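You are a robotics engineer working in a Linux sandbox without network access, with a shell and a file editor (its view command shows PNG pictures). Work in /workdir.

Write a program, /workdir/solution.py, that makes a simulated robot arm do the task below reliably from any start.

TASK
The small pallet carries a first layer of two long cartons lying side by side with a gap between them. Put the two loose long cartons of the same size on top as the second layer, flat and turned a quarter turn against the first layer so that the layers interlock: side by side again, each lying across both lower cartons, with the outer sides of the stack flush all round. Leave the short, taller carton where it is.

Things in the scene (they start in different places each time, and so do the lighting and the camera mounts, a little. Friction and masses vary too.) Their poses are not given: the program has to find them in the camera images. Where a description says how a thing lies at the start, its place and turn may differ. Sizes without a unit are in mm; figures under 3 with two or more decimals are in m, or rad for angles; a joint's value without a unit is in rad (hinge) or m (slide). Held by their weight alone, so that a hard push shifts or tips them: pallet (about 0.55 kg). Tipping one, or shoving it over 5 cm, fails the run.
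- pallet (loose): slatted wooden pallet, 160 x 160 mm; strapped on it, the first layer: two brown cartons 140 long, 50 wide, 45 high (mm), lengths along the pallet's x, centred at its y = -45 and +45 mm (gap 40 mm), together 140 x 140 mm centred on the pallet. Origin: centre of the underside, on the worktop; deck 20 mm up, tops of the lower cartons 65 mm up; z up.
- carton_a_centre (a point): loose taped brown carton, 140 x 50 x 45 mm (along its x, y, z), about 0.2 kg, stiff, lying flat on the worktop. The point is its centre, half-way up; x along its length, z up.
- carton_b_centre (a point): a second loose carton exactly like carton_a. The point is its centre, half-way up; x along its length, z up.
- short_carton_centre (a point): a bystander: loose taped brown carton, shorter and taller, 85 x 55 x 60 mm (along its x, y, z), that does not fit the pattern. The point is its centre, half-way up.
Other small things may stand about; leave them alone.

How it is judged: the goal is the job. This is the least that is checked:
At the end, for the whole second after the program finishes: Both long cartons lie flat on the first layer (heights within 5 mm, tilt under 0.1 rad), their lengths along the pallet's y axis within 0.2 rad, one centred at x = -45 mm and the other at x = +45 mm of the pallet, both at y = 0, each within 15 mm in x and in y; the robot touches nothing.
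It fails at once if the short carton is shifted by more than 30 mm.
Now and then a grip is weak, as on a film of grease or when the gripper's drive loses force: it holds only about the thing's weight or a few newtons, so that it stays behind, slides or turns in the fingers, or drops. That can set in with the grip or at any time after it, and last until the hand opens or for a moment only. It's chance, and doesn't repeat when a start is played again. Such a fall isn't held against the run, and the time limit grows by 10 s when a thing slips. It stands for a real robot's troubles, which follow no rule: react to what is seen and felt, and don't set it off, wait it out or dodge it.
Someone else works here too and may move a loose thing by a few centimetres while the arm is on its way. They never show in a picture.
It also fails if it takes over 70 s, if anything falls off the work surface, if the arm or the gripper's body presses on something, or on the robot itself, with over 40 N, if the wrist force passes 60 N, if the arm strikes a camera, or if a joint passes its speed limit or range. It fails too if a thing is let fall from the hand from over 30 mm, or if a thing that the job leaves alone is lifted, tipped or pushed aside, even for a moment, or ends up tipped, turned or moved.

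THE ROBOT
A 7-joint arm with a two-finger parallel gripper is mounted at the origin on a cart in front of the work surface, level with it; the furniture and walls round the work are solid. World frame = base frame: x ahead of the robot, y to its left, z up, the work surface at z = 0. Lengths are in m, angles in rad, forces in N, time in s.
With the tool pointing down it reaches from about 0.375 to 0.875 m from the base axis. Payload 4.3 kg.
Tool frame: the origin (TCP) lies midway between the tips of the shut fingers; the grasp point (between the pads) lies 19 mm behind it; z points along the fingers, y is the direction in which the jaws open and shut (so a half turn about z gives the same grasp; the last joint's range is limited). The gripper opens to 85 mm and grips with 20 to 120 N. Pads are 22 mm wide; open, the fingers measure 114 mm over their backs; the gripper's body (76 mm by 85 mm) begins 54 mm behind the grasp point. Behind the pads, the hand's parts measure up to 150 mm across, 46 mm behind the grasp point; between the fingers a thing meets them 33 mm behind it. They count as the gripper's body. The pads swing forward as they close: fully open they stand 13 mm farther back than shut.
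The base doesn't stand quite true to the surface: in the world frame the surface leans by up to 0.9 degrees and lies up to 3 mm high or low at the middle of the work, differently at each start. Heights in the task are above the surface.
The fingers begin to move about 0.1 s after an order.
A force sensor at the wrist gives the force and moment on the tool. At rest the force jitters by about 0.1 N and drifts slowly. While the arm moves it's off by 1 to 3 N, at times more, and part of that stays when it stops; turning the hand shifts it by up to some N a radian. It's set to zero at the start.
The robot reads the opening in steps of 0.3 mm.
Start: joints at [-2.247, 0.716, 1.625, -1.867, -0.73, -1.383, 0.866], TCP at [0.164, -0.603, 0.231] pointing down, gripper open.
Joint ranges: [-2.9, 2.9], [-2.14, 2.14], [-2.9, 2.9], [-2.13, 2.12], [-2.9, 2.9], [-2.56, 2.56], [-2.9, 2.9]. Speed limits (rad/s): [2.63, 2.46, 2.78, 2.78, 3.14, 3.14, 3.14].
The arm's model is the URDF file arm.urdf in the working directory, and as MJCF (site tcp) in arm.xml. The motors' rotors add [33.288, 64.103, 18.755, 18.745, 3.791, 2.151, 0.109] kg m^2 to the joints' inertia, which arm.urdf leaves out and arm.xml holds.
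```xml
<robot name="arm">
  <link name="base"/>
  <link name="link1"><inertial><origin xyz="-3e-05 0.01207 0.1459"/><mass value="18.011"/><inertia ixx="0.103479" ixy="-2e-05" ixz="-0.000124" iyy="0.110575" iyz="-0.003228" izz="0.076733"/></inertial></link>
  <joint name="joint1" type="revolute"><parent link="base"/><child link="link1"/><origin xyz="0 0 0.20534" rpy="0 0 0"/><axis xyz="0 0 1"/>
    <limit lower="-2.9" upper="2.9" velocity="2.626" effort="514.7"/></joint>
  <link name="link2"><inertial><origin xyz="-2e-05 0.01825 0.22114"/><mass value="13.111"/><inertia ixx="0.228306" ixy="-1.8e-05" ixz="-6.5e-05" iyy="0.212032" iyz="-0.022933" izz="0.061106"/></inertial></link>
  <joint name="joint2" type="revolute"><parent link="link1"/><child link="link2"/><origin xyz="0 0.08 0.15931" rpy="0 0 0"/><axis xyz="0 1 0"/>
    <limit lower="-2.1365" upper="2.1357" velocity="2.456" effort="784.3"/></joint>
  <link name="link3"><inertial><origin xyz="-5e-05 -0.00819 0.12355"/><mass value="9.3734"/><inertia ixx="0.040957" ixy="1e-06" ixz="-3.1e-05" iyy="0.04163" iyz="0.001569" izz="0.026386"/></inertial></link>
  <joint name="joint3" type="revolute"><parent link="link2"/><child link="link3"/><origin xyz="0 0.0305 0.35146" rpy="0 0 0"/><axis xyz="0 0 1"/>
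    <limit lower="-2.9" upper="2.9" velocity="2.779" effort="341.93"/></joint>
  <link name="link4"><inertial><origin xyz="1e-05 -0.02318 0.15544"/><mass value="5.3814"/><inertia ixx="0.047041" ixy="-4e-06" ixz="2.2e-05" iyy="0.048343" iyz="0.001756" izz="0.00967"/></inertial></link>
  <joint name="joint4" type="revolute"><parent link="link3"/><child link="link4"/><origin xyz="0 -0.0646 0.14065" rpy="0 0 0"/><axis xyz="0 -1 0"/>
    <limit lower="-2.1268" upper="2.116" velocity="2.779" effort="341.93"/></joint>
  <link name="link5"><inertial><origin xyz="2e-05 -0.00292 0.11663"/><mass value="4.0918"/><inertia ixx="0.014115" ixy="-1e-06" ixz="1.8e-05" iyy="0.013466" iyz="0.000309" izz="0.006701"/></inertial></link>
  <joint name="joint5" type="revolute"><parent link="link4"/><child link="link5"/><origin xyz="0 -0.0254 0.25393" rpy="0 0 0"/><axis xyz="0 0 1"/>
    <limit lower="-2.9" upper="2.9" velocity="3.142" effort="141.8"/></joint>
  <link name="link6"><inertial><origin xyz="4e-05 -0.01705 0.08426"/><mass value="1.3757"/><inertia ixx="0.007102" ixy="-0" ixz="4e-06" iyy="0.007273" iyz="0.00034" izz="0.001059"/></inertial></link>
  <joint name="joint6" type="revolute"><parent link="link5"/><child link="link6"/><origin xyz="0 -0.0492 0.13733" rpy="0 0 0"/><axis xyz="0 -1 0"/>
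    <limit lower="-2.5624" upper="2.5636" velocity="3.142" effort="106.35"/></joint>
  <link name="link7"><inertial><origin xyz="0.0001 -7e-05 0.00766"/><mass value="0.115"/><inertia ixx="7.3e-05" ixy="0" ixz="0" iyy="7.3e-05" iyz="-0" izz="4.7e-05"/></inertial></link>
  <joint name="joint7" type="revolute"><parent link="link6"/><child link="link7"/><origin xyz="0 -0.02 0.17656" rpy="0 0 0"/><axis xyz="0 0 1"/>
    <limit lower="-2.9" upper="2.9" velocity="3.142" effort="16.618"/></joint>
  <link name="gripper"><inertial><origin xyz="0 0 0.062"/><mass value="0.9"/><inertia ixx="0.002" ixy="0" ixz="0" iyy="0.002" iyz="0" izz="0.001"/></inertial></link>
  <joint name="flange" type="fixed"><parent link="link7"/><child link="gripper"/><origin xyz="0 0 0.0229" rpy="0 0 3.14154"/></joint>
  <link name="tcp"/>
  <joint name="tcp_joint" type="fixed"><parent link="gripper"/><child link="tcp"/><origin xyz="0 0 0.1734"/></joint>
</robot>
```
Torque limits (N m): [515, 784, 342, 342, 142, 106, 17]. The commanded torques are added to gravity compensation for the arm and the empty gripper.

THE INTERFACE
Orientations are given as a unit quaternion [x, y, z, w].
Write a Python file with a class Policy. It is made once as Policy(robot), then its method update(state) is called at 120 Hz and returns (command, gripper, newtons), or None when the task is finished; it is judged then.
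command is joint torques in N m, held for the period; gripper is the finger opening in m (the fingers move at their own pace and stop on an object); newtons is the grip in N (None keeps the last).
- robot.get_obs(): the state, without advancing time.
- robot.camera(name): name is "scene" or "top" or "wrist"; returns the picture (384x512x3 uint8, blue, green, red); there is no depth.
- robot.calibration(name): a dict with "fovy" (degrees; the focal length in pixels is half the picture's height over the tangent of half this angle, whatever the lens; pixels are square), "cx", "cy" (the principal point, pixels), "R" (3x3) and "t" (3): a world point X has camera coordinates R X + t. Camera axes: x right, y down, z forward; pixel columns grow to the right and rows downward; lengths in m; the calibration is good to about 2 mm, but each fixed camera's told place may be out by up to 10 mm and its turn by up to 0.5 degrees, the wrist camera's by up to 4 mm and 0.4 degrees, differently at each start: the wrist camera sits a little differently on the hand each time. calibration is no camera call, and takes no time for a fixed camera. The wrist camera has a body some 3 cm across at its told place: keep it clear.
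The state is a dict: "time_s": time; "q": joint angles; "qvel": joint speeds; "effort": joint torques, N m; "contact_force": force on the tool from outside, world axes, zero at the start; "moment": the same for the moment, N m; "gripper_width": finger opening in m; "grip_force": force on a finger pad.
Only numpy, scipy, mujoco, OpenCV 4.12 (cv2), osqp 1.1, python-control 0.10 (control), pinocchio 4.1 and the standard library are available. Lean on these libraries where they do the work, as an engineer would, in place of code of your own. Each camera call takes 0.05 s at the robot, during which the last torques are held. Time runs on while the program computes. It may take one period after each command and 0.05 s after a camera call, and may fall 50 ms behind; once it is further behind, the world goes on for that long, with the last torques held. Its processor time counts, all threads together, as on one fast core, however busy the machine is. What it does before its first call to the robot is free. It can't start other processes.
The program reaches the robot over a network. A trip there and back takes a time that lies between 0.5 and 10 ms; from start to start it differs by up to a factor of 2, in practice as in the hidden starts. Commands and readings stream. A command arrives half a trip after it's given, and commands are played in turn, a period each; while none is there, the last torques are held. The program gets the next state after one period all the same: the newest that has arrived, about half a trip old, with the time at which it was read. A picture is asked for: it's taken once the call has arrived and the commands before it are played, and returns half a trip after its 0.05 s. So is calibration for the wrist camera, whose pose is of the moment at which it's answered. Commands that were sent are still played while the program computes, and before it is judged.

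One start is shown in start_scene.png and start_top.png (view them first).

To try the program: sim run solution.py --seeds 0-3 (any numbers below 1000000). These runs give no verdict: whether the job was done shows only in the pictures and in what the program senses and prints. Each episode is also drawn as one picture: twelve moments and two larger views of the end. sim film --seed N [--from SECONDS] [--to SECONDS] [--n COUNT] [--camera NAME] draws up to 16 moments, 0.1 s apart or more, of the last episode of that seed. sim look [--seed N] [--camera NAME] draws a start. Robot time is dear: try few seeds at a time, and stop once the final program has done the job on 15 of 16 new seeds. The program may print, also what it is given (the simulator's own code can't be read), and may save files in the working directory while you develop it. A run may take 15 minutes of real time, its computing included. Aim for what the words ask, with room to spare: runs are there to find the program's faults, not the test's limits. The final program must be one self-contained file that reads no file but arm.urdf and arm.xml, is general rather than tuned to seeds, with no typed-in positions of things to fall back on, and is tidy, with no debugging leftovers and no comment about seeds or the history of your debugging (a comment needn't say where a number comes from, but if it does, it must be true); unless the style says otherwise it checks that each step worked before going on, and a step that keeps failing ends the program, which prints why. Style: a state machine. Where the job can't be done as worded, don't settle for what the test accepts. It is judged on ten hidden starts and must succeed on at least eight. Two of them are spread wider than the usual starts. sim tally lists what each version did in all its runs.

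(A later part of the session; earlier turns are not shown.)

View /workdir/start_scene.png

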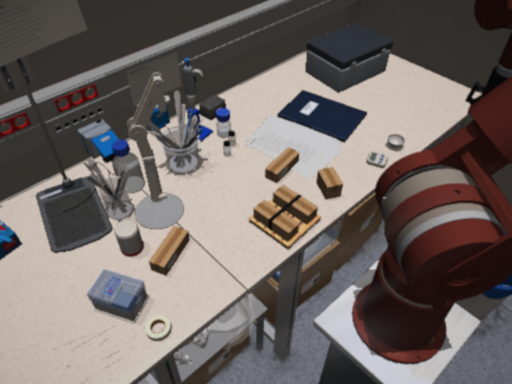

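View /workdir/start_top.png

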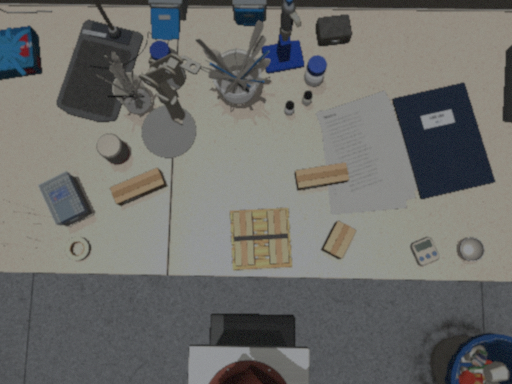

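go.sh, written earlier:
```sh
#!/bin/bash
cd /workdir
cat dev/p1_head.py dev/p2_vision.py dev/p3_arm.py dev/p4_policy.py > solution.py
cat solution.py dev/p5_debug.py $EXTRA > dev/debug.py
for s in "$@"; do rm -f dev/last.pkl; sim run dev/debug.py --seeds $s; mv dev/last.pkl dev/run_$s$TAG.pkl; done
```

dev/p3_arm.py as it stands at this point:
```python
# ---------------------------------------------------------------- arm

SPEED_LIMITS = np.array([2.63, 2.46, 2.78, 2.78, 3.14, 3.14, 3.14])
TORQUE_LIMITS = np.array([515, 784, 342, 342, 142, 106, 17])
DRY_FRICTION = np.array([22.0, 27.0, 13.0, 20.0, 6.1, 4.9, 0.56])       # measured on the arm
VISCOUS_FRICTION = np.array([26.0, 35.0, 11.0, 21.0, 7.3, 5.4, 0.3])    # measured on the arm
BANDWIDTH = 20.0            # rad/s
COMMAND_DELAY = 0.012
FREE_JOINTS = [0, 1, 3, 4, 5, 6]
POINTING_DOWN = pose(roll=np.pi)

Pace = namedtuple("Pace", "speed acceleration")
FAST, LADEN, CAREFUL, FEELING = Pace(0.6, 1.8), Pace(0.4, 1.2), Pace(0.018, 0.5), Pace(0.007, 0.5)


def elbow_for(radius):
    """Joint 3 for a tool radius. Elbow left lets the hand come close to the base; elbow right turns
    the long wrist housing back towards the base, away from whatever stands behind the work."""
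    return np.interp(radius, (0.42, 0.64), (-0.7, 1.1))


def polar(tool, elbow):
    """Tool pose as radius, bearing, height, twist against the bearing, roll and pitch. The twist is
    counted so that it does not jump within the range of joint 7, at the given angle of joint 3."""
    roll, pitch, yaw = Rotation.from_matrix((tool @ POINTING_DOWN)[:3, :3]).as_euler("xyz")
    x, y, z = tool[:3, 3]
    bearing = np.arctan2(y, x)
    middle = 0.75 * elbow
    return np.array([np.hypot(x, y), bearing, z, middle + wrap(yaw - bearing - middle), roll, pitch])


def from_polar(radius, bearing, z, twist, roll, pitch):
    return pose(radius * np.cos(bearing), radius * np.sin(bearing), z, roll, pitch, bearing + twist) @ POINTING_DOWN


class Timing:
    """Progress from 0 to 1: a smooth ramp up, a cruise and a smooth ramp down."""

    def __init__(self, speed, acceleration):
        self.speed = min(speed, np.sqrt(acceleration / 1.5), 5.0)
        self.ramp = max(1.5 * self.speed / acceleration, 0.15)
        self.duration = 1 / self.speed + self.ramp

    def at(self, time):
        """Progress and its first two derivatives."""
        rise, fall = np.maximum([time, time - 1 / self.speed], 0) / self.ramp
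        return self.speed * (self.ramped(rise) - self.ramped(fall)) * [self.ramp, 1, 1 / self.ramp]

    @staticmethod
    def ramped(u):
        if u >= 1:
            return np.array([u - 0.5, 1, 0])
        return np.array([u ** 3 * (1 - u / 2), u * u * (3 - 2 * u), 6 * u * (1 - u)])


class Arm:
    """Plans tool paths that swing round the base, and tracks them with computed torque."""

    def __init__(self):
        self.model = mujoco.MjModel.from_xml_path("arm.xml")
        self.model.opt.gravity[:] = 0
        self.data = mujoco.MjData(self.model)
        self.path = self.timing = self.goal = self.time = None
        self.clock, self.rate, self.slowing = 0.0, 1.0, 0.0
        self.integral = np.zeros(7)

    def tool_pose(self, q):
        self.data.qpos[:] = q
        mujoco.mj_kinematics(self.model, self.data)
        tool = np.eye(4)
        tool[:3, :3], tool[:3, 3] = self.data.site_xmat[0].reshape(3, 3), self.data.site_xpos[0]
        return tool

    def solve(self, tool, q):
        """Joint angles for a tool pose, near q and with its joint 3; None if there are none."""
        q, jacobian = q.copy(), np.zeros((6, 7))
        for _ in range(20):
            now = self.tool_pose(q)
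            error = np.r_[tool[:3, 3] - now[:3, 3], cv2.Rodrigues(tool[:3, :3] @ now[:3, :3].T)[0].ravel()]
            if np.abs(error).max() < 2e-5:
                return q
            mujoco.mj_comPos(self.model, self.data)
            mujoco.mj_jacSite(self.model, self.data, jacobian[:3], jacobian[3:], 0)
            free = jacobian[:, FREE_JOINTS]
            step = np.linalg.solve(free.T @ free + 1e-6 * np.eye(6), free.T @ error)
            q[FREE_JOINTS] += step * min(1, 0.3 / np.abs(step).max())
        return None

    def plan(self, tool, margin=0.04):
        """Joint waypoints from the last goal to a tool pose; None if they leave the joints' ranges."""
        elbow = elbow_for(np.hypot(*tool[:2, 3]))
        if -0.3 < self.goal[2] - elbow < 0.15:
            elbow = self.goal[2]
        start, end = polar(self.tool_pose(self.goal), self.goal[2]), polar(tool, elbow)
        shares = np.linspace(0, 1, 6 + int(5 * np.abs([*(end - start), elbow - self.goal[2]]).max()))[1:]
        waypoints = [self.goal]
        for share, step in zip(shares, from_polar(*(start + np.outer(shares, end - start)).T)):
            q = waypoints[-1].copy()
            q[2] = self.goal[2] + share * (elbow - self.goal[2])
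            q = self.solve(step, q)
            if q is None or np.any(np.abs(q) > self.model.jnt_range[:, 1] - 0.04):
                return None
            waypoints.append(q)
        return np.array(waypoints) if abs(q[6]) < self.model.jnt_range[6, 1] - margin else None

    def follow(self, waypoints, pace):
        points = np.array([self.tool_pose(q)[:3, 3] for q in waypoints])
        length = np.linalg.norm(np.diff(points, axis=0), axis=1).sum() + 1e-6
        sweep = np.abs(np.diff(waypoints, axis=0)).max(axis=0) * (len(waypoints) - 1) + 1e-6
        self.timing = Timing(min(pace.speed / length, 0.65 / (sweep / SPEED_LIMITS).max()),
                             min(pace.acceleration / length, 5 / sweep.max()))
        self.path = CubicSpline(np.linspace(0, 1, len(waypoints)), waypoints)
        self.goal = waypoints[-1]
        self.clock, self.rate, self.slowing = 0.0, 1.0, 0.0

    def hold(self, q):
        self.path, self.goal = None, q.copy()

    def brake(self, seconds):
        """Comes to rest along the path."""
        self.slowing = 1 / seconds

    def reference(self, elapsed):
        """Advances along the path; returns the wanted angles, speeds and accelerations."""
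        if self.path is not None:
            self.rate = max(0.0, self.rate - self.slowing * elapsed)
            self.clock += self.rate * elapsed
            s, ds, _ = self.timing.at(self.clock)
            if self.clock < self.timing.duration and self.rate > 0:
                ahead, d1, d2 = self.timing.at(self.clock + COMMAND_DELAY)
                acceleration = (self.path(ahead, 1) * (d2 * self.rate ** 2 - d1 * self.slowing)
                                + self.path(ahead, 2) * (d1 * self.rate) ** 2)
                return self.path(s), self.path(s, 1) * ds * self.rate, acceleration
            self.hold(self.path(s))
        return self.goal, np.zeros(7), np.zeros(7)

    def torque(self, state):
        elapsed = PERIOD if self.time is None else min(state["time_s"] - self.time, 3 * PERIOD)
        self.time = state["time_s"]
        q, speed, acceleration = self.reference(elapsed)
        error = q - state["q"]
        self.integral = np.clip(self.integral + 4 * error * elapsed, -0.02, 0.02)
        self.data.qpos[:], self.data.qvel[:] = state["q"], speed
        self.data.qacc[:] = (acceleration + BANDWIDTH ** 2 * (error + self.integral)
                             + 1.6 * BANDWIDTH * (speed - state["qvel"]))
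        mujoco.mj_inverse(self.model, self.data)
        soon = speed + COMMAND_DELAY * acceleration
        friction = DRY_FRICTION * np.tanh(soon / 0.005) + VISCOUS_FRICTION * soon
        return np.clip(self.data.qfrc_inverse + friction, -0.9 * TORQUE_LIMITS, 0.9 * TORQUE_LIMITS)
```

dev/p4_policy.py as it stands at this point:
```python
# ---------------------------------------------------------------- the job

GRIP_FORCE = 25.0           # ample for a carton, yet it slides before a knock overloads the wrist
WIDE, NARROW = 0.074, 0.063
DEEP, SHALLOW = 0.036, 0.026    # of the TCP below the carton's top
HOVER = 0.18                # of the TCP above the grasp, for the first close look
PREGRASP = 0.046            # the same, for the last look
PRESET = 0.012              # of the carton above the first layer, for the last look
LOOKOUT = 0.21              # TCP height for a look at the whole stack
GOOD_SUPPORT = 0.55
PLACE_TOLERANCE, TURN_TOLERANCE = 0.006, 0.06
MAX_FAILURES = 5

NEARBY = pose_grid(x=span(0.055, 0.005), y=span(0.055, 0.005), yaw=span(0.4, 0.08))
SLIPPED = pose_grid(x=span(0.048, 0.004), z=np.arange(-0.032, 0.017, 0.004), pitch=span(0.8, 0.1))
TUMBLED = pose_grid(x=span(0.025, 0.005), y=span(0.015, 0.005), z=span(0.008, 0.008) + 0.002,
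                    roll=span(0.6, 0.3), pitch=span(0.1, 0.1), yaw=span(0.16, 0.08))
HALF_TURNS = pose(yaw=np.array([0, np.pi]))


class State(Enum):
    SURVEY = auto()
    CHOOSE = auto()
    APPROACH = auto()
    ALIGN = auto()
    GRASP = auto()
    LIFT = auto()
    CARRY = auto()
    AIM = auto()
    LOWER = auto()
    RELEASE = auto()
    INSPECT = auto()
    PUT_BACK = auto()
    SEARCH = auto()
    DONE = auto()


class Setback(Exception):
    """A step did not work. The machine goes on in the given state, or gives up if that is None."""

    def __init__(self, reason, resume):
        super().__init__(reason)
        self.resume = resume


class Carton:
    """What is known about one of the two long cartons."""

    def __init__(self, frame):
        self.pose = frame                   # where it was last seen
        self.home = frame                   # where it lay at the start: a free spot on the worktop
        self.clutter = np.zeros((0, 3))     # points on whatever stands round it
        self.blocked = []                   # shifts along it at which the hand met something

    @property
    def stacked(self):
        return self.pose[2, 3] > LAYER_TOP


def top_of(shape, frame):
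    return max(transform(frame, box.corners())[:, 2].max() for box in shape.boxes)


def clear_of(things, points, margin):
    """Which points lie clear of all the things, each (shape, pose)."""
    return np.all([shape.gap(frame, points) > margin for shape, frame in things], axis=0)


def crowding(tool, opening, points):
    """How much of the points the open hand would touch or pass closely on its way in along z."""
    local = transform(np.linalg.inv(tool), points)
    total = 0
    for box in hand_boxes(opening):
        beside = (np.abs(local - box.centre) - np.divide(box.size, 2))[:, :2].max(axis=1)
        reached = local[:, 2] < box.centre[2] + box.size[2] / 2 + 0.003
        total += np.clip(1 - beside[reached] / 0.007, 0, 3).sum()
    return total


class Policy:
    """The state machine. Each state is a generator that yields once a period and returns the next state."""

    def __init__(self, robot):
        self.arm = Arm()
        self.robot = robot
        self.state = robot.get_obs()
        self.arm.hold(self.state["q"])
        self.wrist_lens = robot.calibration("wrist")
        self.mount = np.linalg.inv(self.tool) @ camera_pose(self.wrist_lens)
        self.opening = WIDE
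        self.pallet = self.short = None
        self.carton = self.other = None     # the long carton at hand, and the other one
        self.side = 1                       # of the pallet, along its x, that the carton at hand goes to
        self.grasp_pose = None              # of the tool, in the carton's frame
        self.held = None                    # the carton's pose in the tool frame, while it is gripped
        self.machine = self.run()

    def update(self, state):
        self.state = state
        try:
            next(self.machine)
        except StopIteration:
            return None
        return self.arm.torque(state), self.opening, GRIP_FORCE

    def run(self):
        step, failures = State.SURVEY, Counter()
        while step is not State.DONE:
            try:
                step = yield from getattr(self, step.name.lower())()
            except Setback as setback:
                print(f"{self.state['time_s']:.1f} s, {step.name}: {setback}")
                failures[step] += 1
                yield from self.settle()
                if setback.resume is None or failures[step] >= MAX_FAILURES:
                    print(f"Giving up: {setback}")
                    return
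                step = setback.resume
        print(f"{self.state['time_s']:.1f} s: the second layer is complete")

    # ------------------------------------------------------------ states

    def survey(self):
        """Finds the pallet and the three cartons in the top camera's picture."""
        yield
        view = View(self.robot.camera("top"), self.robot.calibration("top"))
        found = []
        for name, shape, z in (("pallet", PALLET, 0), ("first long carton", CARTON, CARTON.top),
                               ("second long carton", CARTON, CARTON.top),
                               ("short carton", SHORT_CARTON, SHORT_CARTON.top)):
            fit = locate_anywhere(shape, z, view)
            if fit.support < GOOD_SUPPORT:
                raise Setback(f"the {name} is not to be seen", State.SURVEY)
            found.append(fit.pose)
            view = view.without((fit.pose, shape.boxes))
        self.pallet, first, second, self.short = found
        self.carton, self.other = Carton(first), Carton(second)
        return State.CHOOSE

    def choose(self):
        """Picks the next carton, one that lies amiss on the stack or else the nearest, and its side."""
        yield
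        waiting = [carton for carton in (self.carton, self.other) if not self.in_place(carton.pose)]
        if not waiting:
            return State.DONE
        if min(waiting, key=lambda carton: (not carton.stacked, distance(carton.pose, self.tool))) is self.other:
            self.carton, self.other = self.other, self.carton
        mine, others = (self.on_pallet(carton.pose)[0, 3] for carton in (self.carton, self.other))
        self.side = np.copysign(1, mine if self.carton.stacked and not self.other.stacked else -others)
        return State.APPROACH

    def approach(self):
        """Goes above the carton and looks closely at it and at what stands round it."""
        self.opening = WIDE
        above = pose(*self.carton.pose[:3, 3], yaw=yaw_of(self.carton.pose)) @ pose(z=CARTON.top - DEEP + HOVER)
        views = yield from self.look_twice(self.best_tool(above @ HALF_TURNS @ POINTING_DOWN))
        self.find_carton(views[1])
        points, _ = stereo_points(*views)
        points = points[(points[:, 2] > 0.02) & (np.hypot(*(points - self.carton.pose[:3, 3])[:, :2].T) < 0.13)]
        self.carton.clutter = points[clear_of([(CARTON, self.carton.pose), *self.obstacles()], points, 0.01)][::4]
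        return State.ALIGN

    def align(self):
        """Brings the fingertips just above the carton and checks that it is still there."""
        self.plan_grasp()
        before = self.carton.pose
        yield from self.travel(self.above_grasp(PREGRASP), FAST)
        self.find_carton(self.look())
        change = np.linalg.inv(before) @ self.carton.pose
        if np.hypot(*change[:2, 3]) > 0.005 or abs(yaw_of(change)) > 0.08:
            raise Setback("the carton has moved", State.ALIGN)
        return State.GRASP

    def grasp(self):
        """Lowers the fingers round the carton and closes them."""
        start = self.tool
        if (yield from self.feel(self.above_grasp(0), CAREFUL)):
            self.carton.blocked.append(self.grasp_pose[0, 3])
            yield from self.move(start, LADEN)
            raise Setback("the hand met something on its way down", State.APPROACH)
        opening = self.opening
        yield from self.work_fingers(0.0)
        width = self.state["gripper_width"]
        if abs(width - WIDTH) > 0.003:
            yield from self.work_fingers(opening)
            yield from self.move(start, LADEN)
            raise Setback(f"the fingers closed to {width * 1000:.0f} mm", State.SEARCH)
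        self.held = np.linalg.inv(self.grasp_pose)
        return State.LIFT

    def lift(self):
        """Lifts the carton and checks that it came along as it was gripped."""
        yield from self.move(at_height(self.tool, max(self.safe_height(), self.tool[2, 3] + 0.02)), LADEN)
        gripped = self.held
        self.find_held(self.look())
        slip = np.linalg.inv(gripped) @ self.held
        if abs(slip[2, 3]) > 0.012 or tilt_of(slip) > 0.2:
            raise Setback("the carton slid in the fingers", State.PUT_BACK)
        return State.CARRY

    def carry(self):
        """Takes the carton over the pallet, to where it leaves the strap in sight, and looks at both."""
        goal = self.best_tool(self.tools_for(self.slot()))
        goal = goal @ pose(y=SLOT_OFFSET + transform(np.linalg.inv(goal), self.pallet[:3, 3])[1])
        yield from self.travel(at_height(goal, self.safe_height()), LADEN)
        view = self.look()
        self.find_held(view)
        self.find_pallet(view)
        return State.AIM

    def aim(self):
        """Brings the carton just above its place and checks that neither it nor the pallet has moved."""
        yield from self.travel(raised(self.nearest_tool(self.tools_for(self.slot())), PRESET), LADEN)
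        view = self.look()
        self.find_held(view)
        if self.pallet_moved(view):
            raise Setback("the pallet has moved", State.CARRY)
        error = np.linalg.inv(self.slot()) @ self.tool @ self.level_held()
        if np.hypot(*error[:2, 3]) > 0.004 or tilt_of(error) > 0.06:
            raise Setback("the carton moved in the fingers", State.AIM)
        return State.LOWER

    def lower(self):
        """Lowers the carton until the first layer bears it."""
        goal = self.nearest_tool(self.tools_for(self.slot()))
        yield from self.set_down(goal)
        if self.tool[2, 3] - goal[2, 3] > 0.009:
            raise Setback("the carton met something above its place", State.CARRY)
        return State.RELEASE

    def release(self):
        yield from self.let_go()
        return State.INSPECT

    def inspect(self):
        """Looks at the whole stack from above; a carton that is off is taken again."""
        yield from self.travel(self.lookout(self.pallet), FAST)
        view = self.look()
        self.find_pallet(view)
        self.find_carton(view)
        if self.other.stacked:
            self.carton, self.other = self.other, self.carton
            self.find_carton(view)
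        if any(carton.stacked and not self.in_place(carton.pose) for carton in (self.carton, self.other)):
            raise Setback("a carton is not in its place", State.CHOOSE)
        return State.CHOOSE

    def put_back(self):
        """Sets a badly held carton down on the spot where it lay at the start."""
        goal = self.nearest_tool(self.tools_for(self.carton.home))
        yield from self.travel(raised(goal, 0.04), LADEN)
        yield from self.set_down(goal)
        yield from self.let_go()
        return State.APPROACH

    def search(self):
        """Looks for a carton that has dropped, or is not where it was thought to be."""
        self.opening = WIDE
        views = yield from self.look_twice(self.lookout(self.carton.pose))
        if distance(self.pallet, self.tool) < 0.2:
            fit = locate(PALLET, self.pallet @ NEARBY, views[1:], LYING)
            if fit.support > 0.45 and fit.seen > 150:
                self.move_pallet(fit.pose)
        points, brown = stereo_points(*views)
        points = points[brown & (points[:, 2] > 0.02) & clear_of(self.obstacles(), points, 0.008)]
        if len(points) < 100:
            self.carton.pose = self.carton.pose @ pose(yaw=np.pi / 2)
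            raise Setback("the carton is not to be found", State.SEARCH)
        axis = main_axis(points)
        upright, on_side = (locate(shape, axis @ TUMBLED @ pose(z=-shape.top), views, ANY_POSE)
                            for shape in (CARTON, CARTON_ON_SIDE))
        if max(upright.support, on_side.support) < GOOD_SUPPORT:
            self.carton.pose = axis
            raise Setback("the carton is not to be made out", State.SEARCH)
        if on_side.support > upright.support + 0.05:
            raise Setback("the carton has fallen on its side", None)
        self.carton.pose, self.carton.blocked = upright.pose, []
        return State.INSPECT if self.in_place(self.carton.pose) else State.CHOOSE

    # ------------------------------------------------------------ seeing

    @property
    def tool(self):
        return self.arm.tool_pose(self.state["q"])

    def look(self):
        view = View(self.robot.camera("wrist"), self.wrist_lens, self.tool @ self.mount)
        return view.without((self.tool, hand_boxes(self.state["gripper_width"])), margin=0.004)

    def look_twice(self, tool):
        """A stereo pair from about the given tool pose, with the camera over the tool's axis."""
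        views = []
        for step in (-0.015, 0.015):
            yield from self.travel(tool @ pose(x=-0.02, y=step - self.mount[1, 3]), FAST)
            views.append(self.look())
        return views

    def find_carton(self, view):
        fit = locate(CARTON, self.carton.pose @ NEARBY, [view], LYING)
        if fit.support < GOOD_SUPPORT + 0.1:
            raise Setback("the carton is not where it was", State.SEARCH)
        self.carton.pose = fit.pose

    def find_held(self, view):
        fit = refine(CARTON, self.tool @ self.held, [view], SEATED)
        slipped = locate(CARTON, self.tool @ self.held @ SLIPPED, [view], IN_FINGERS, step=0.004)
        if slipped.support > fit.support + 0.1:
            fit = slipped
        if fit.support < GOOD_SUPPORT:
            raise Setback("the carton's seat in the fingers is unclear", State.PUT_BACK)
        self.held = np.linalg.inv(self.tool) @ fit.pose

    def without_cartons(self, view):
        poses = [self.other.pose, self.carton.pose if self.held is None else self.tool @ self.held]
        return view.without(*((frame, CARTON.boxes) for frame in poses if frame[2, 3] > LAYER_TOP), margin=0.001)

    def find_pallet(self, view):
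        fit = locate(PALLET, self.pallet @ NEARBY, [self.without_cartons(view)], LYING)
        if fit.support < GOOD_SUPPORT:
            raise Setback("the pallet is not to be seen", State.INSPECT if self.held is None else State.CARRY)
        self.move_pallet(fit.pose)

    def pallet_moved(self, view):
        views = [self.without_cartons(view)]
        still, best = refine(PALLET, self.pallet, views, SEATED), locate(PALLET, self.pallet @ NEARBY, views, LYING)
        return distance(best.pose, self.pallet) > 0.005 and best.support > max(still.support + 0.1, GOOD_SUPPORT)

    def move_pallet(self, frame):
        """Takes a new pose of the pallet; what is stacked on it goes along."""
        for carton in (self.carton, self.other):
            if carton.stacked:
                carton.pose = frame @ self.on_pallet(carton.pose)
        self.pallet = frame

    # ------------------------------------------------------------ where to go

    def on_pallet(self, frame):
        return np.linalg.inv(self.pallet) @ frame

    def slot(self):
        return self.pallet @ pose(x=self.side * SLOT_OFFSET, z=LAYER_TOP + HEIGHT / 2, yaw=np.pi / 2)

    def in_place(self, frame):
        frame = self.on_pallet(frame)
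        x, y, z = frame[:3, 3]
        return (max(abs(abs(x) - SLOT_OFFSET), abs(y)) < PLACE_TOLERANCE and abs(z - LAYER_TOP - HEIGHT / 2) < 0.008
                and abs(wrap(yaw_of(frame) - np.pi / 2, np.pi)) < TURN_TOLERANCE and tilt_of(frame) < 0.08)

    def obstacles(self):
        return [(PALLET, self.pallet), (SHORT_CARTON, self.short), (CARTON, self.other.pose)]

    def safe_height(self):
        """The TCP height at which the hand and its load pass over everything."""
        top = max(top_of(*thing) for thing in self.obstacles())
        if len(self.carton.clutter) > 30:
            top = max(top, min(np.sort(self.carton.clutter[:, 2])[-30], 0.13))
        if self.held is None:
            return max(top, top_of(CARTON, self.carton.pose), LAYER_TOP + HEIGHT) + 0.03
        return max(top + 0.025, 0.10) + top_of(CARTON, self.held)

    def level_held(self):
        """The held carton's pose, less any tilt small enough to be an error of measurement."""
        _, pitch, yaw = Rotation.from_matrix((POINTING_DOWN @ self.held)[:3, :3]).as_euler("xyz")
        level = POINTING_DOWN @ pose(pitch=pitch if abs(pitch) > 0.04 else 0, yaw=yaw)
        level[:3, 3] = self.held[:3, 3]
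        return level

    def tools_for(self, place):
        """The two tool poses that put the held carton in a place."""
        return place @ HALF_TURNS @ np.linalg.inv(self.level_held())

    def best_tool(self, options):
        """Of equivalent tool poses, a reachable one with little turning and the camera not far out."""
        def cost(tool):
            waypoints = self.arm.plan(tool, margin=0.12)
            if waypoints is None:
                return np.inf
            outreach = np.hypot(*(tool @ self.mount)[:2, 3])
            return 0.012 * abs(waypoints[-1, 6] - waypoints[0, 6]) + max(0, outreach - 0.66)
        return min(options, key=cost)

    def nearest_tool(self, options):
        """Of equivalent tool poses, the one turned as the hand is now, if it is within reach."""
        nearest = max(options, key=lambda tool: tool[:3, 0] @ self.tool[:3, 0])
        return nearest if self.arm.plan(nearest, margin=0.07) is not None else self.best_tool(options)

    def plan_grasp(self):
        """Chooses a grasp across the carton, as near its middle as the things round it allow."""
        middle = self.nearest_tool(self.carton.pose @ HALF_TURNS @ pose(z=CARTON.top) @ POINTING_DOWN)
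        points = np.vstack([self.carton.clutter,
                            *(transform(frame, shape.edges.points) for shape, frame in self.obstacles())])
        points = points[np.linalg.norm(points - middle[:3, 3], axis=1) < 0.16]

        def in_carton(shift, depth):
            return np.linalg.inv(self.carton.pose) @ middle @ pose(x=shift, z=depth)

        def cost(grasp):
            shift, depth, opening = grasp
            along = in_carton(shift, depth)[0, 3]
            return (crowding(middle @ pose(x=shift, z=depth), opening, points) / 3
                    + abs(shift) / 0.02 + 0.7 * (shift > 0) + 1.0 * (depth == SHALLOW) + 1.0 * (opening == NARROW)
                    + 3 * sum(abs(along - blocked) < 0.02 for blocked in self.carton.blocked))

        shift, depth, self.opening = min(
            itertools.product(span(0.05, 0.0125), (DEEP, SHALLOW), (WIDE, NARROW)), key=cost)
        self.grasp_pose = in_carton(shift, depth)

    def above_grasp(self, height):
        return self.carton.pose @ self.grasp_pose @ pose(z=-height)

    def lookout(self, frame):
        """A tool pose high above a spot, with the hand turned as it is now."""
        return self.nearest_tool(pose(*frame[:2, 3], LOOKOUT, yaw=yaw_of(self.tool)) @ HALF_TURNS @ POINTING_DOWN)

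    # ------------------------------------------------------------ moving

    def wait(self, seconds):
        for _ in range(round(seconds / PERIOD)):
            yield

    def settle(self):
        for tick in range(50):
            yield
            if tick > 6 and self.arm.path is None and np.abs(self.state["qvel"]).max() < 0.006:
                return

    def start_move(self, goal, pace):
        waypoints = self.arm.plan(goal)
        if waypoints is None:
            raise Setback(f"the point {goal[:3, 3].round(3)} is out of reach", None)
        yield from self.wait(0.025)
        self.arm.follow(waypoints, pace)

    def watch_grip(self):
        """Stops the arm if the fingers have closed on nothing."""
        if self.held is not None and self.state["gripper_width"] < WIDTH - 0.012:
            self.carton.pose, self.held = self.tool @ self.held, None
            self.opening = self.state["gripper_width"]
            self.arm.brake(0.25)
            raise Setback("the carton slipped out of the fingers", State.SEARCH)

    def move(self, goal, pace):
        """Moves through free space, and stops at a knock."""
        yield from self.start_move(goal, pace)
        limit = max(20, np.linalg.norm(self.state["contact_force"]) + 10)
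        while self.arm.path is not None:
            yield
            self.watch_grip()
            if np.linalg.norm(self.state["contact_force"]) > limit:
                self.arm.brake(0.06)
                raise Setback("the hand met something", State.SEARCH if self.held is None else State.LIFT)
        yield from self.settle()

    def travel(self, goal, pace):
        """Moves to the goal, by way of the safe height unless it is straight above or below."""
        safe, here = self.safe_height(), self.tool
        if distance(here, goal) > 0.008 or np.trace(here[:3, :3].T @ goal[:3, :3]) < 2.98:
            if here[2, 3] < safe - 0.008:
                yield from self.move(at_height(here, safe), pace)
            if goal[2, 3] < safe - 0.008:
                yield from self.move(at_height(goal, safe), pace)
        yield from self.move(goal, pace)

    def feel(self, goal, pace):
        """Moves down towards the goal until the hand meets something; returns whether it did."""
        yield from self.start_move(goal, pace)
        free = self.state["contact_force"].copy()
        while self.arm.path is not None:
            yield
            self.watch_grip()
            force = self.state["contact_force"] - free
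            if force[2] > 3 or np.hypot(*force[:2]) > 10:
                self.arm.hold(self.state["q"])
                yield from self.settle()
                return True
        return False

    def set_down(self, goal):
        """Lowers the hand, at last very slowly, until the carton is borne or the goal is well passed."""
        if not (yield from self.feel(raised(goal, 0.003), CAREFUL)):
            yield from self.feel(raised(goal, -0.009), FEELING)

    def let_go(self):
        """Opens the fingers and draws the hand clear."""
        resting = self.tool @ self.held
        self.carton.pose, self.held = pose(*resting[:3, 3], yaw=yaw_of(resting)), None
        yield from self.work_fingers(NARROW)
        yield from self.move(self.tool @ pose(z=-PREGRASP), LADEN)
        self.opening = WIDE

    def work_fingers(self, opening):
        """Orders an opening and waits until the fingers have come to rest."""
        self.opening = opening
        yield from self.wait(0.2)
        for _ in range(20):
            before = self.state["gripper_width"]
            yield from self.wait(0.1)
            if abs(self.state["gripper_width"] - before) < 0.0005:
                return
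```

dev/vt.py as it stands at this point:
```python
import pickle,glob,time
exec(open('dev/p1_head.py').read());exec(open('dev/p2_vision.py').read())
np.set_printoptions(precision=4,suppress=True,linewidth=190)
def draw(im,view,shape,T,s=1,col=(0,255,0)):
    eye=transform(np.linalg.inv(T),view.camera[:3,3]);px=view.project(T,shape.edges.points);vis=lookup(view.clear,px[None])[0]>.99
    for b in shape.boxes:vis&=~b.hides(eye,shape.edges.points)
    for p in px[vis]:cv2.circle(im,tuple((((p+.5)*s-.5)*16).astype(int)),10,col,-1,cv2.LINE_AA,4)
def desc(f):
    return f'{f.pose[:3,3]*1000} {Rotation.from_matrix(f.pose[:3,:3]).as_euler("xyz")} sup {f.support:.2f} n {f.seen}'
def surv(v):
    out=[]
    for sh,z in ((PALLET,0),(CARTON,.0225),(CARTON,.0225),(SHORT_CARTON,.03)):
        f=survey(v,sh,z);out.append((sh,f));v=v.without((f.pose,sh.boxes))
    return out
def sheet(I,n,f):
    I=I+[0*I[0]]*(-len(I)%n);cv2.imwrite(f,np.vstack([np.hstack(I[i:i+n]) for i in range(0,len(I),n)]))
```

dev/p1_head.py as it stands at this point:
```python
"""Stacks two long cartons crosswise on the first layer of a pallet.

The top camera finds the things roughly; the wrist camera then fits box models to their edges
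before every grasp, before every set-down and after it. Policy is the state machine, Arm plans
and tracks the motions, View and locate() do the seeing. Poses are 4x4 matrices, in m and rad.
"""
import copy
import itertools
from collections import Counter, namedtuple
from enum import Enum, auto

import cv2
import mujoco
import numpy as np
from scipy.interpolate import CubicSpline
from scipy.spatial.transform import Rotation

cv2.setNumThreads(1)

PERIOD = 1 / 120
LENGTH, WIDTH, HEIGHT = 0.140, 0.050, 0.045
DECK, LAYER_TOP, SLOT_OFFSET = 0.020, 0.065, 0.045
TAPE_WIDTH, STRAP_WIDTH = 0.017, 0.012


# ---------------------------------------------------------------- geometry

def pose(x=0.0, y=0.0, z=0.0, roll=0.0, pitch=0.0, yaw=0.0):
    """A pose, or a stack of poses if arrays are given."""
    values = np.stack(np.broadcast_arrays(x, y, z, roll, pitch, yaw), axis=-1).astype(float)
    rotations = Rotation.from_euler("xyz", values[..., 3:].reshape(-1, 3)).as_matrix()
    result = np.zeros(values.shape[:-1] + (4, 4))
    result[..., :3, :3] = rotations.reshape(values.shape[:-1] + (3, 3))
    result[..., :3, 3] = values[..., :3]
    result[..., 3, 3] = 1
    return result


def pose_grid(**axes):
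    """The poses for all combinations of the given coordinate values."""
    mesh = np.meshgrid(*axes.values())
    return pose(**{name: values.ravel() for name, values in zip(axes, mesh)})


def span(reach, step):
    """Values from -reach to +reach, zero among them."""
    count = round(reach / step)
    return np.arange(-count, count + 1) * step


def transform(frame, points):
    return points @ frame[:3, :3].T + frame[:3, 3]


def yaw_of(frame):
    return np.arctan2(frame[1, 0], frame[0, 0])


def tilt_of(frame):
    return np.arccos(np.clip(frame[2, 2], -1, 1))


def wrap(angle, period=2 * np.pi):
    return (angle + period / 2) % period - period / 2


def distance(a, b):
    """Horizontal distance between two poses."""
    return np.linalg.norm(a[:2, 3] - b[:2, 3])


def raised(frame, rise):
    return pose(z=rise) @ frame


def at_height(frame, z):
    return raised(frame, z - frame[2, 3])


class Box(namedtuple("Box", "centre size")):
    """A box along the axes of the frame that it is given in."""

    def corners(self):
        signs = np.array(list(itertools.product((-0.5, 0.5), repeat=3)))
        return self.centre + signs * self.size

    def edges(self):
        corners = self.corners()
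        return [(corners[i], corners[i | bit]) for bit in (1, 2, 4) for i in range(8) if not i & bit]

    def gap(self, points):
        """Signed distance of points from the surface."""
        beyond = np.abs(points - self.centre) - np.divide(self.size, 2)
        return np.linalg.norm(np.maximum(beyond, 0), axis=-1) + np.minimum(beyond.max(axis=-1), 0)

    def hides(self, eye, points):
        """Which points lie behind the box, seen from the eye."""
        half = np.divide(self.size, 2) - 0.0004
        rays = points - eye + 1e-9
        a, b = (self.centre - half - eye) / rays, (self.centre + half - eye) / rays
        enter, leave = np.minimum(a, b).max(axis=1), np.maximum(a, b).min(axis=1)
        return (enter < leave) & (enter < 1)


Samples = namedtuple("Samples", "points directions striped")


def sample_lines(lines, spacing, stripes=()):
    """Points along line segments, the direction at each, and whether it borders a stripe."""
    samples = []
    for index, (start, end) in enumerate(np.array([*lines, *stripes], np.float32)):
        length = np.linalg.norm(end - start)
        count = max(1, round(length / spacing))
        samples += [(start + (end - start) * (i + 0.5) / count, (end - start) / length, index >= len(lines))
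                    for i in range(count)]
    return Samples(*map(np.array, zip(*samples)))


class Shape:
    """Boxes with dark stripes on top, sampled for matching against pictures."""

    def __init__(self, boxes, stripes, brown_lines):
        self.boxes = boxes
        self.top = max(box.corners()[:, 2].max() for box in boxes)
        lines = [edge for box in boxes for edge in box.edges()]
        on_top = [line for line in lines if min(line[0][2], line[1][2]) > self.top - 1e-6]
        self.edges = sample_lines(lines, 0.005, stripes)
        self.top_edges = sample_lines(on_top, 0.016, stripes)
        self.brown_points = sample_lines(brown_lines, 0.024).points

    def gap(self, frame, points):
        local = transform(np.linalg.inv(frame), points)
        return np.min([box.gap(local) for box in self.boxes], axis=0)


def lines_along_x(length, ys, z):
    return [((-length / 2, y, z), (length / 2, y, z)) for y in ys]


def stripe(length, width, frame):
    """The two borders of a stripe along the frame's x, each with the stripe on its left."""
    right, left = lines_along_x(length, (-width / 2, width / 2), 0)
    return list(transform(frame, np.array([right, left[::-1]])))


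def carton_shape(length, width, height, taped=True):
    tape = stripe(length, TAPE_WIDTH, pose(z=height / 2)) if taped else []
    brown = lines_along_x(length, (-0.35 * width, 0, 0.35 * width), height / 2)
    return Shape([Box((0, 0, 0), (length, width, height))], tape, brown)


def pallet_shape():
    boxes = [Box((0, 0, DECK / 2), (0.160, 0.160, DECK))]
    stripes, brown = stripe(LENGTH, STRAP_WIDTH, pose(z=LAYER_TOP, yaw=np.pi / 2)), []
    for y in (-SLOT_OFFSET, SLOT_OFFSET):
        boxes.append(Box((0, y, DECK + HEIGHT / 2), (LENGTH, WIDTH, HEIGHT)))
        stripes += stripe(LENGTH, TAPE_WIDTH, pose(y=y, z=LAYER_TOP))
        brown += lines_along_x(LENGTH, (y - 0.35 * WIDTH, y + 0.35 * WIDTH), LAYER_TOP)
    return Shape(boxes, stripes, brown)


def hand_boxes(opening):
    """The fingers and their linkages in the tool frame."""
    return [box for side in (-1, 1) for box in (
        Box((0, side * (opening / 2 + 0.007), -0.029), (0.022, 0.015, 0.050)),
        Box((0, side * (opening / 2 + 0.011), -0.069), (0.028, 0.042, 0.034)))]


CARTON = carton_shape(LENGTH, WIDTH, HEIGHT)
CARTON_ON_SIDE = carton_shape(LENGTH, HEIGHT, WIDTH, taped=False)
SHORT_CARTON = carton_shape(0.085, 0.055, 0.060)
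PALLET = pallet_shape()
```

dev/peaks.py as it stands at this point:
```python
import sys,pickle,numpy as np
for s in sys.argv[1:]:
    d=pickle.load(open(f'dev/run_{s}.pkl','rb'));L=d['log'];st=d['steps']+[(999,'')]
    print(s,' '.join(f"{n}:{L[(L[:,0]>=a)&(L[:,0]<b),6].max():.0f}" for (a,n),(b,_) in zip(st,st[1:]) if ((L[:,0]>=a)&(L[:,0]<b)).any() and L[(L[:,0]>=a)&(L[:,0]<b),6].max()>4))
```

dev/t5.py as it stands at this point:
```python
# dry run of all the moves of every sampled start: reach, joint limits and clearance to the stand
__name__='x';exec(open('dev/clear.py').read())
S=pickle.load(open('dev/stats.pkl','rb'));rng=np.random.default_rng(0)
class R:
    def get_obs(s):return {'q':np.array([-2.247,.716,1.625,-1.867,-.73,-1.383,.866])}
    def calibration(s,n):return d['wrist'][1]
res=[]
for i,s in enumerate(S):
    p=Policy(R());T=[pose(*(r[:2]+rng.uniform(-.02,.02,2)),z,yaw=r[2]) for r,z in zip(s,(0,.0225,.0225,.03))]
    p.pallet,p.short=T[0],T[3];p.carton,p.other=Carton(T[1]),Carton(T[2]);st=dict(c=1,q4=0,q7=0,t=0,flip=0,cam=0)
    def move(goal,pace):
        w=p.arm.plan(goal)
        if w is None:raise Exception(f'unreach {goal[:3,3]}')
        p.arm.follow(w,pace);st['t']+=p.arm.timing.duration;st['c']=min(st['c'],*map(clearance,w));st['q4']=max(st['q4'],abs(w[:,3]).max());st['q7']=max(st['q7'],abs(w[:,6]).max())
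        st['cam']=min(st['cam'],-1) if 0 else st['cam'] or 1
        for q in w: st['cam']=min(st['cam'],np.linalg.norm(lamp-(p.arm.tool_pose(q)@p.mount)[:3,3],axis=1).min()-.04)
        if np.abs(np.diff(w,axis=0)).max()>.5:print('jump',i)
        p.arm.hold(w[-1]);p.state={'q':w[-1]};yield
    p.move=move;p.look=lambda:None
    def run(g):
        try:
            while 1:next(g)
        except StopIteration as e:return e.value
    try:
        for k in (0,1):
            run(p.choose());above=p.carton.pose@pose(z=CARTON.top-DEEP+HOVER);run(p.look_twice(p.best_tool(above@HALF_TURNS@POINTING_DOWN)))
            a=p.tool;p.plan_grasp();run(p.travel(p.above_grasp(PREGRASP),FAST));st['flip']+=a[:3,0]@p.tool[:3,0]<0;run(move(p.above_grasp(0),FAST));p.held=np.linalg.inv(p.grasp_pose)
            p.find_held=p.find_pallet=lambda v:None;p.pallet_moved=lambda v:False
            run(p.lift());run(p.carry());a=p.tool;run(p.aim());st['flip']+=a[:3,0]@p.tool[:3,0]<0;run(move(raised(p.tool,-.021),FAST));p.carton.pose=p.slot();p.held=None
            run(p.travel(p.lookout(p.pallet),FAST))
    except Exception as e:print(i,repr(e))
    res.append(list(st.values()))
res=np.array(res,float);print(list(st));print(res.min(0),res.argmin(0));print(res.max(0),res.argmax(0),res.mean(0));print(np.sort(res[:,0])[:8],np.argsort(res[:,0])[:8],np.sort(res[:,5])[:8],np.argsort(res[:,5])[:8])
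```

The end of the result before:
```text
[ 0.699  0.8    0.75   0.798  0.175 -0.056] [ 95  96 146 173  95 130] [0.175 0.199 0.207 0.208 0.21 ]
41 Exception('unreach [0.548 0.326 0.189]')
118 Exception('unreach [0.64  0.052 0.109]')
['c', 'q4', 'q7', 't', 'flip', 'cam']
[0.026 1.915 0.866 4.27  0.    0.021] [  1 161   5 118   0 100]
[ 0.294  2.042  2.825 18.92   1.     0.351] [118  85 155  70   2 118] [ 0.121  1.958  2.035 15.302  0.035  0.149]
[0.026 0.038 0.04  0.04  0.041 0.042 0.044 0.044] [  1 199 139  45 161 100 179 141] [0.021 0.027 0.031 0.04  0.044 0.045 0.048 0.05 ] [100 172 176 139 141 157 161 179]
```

```bash
cd /workdir; python - <<'E'
s=open('dev/p3_arm.py').read()
a=s.index("    def plan(");b=s.index("    def follow")
s=s[:a]+'''    def plan(self, tool, margin=JOINT_MARGIN):
        """Joint waypoints from the last goal to a tool pose, ending with the given margin in joint 7;
        None if there is no way. The elbow stays for a short step, and gives way if joint 7 needs it."""
        here = self.tool_pose(self.goal)
        elbows = elbow_for(np.hypot(*tool[:2, 3])) - np.array([0, 0.35, 0.7])
        if distance(here, tool) < 0.045:
            elbows = np.r_[self.goal[2], elbows]
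        for elbow in elbows[elbows > -1.1]:
            waypoints = self.waypoints(polar(here, self.goal[2]), polar(tool, elbow), elbow)
            if waypoints is not None and abs(waypoints[-1, 6]) < self.model.jnt_range[6, 1] - margin:
                return waypoints
        return None

    def waypoints(self, start, end, elbow):
        shares = np.linspace(0, 1, 6 + int(5 * np.abs([*(end - start), elbow - self.goal[2]]).max()))[1:]
        waypoints = [self.goal]
        for share, tool in zip(shares, from_polar(*(start + np.outer(shares, end - start)).T)):
            q = waypoints[-1].copy()
            q[2] = self.goal[2] + share * (elbow - self.goal[2])
            q = self.solve(tool, q)
            if q is None or np.any(np.abs(q) > self.model.jnt_range[:, 1] - JOINT_MARGIN):
                return None
            waypoints.append(q)
        return np.array(waypoints)

'''+s[b:]
s=s.replace("FREE_JOINTS =","JOINT_MARGIN = 0.04\nFREE_JOINTS =")
open('dev/p3_arm.py','w').write(s)
s=open('dev/p4_policy.py').read()
s=s.replace("margin=0.12","margin=0.2").replace("self.arm.plan(nearest, margin=0.07)","self.arm.plan(nearest)")
open('dev/p4_policy.py','w').write(s)
E
dev/go.sh; python dev/t5.py | tail -n +9
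```

```text
['c', 'q4', 'q7', 't', 'flip', 'cam']
[ 0.025  1.897  0.866 13.931  0.     0.023] [139 179   5 190   0 199]
[ 0.201  2.042  2.859 20.249  0.     0.309] [111  85 179 199   0 163] [ 0.119  1.963  2.146 15.223  0.     0.152]
[0.025 0.026 0.035 0.036 0.036 0.038 0.04  0.045] [139   1 100 199 141  45 161 118] [0.023 0.027 0.031 0.039 0.043 0.045 0.046 0.048] [199 172 176  45 139 157 100 161]
```

```bash
cd /workdir; python - <<'E'
s=open('dev/p1_head.py').read()
s=s.replace('''        on_top = [line for line in lines if min(line[0][2], line[1][2]) > self.top - 1e-6]
        self.edges = sample_lines(lines, 0.005, stripes)
        self.top_edges = sample_lines(on_top, 0.016, stripes)
''','''        self.edges = sample_lines(lines, 0.005, stripes)
        coarse = sample_lines(lines, 0.016, stripes)
        self.top_edges = Samples(*(values[coarse.points[:, 2] > self.top - 1e-6] for values in coarse))
''').replace('''    tape = stripe(length, TAPE_WIDTH, pose(z=height / 2)) if taped else []
''','''    tape = stripe(length, TAPE_WIDTH, pose(z=height / 2))
    for end in (-1, 1):
        tape += stripe(0.018, TAPE_WIDTH, pose(x=end * length / 2, z=height / 2 - 0.009, pitch=end * np.pi / 2))
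''').replace("(length, width, height))], tape, brown)","(length, width, height))], tape if taped else [], brown)").replace("Boxes with dark stripes on top,","Boxes with dark stripes on them,")
open('dev/p1_head.py','w').write(s)

s=open('dev/p4_policy.py').read()
a=s.index("        if distance(self.pallet, self.tool) < 0.2:");b=s.index("        points, brown = stereo_points")
s=s[:a]+'''        self.move_pallet(self.refit(PALLET, self.pallet, views[1]))
        self.short = self.refit(SHORT_CARTON, self.short, views[1])
        self.other.pose = self.refit(CARTON, self.other.pose, views[1])
'''+s[b:]
s=s.replace("if max(upright.support, on_side.support) < GOOD_SUPPORT:","if max(upright.support, on_side.support) < SURE_SUPPORT:")
s=s.replace('''        self.carton.pose, self.carton.blocked = upright.pose, []
''','''        level = refine(CARTON, levelled(upright.pose), views, LYING)
        self.carton.pose = level.pose if level.support > upright.support - 0.06 else upright.pose
        self.carton.blocked = []
''')
s=s.replace("GOOD_SUPPORT = 0.55","FAIR_SUPPORT, GOOD_SUPPORT, SURE_SUPPORT = 0.45, 0.55, 0.65").replace("GOOD_SUPPORT + 0.1:","SURE_SUPPORT:")
s=s.replace('''        if fit.support < GOOD_SUPPORT:
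            raise Setback("the carton's seat''','''        if fit.support < FAIR_SUPPORT:
            raise Setback("the carton's seat''')
s=s.replace('''    def find_carton(''','''    def refit(self, shape, frame, view):
        """A thing's pose by the view if it is near and plain to see, or else as it was."""
        if distance(frame, self.tool) > 0.22:
            return frame
        fit = locate(shape, frame @ NEARBY, [view], LYING)
        return fit.pose if fit.support > GOOD_SUPPORT and fit.seen > 0.2 * len(shape.edges.points) else frame

    def find_carton(''')
s=s.replace('''        """A tool pose high above a spot, with the hand turned as it is now."""
        return self.nearest_tool(pose(*frame[:2, 3], LOOKOUT, yaw=yaw_of(self.tool)) @ HALF_TURNS @ POINTING_DOWN)''','''        """A tool pose high above a frame, with the tool's x along the frame's."""
        return self.best_tool(at_height(levelled(frame), LOOKOUT) @ HALF_TURNS @ POINTING_DOWN)''')
s=s.replace("self.lookout(self.pallet)","self.lookout(self.pallet @ pose(yaw=np.pi / 2))")
s=s.replace('''        resting = self.tool @ self.held
        self.carton.pose, self.held = pose(*resting[:3, 3], yaw=yaw_of(resting)), None
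''','''        self.carton.pose, self.held = levelled(self.tool @ self.held), None
''').replace("pose(*self.carton.pose[:3, 3], yaw=yaw_of(self.carton.pose)) @ pose(z=CARTON.top - DEEP + HOVER)","raised(levelled(self.carton.pose), CARTON.top - DEEP + HOVER)")
open('dev/p4_policy.py','w').write(s)
s=open('dev/p1_head.py').read()
s=s.replace('''def raised(''','''def levelled(frame):
    return pose(*frame[:3, 3], yaw=yaw_of(frame))


def raised(''')
open('dev/p1_head.py','w').write(s)
E
sed -i 's/p.lookout(p.pallet)/p.lookout(p.pallet@pose(yaw=np.pi\/2))/' dev/t5.py
cat > dev/sup.py <<'E'
import sys,pickle,numpy as np
for s in sys.argv[1:]:
    d=pickle.load(open(f'dev/run_{s}.pkl','rb'));o={}
    for f in d['fits']:o.setdefault((d['pics'][f['pic']]['step'],f['shape'][:3],f['fn'][:3]),[]).append(f"{f['support']:.2f}")
    print(s,' '.join('.'.join(k)+'='+','.join(v) for k,v in o.items()))
E
dev/go.sh 1 199 111 95; python dev/peaks.py 1 199 111 95; python dev/sup.py 1 199 111 95
```

```text
seed 1: ran (28.1 s, 0.93 s of it while the program computed)
  peaks (forces smoothed over 0.04 s; joint_speed as a share of its limit): {'wrist_N': 25.85, 'joint_speed': 0.65}
  printed:
    24.2 s, CARRY: the pallet is not to be seen
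    24.8 s, CARRY: the pallet is not to be seen
    25.4 s, CARRY: the pallet is not to be seen
    26.0 s, CARRY: the pallet is not to be seen
    26.6 s, CARRY: the pallet is not to be seen
    Giving up: the pallet is not to be seen
    final [ 29.16  298.292  23.24 ] 1.076
    final [-44.719  -0.562  86.173] 0.01
seed 1 drawn, picture: /workdir/pics/film_15_1.png
1 run
seed 199: ran (42.83 s, 1.16 s of it while the program computed)
  peaks (forces smoothed over 0.04 s; joint_speed as a share of its limit): {'wrist_N': 25.05, 'joint_speed': 0.65}
  printed:
    24.9 s, LIFT: the carton slid in the fingers
    25.0 s, PUT_BACK: the carton slipped out of the fingers
    41.5 s: the second layer is complete
    final [-45.898  -1.353  84.073] 0.004
    final [46.691 -0.049 83.723] 0.001
seed 199 drawn, picture: /workdir/pics/film_16_199.png
1 run
seed 111: ran (30.88 s, 0.97 s of it while the program computed)
  peaks (forces smoothed over 0.04 s; joint_speed as a share of its limit): {'wrist_N': 22.95, 'joint_speed': 0.65}
  printed:
    29.6 s: the second layer is complete
    final [-45.17   -0.181  83.759] 0.001
    final [45.678 -0.1   85.704] 0.001
seed 111 drawn, picture: /workdir/pics/film_17_111.png
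1 run
seed 95: ran (29.77 s, 0.73 s of it while the program computed)
  peaks (forces smoothed over 0.04 s; joint_speed as a share of its limit): {'wrist_N': 25.63, 'joint_speed': 0.62}; upsets: ['carton_a was moved 34 mm at 1.4 s']
  printed:
    28.5 s: the second layer is complete
    final [-45.254   0.403  89.001] -0.004
    final [44.837  0.699 85.12 ] 0.002
seed 95 drawn, picture: /workdir/pics/film_18_95.png
1 run
1 grasp:29 lift:26 grasp:26 lift:23
199 grasp:23 lift:20 grasp:27 lift:25 grasp:26 lift:24 lower:15 release:13
111 grasp:26 lift:23 lower:22 release:19 grasp:19 lift:16
95 grasp:28 lift:25 lower:8 release:6 grasp:21 lift:18 lower:18 release:16
1 survey.PAL.loc=0.77 survey.CAR.loc=0.86,0.78 survey.SHO.loc=0.84 approach.CAR.loc=0.84,0.87 align.CAR.loc=0.84,0.85 lift.CAR.ref=0.74,0.79 lift.CAR.loc=0.65,0.64 carry.CAR.ref=0.86,0.82,0.82,0.82,0.83,0.84 carry.CAR.loc=0.86,0.68,0.63,0.57,0.58,0.57 carry.PAL.loc=0.73,0.54,0.53,0.52,0.53,0.52 aim.CAR.ref=0.84 aim.CAR.loc=0.57 aim.PAL.ref=0.77 aim.PAL.loc=0.77 inspect.PAL.loc=0.83 inspect.CAR.loc=0.79
199 survey.PAL.loc=0.82 survey.CAR.loc=0.88,0.87 survey.SHO.loc=0.82 approach.CAR.loc=0.89,0.87,0.89 align.CAR.loc=0.85,0.85,0.86 lift.CAR.ref=0.88,0.21,0.88 lift.CAR.loc=0.79,0.75,0.92 carry.CAR.ref=0.89,0.84 carry.CAR.loc=0.89,0.84 carry.PAL.loc=0.80,0.81 aim.CAR.ref=0.88,0.91 aim.CAR.loc=0.90,0.57 aim.PAL.ref=0.79,0.82 aim.PAL.loc=0.79,0.54 inspect.PAL.loc=0.82,0.80 inspect.CAR.loc=0.84,0.89,0.81 search.PAL.loc=0.73 search.CAR.loc=0.90,0.56 search.CAR.ref=0.90
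111 survey.PAL.loc=0.78 survey.CAR.loc=0.90,0.83 survey.SHO.loc=0.85 approach.CAR.loc=0.87,0.90 align.CAR.loc=0.86,0.83 lift.CAR.ref=0.89,0.82 lift.CAR.loc=0.75,0.87 carry.CAR.ref=0.90,0.83 carry.CAR.loc=0.72,0.83 carry.PAL.loc=0.83,0.82 aim.CAR.ref=0.83,0.88 aim.CAR.loc=0.73,0.73 aim.PAL.ref=0.79,0.84 aim.PAL.loc=0.79,0.83 inspect.PAL.loc=0.81,0.79 inspect.CAR.loc=0.89,0.79,0.88
95 survey.PAL.loc=0.69 survey.CAR.loc=0.86,0.90 survey.SHO.loc=0.83 approach.CAR.loc=0.87,0.88 align.CAR.loc=0.81,0.85 lift.CAR.ref=0.79,0.77 lift.CAR.loc=0.87,0.85 carry.CAR.ref=0.92,0.80 carry.CAR.loc=0.93,0.62 carry.PAL.loc=0.75,0.80 aim.CAR.ref=0.84,0.84 aim.CAR.loc=0.86,0.74 aim.PAL.ref=0.78,0.82 aim.PAL.loc=0.81,0.83 inspect.PAL.loc=0.83,0.80 inspect.CAR.loc=0.85,0.87,0.86
```

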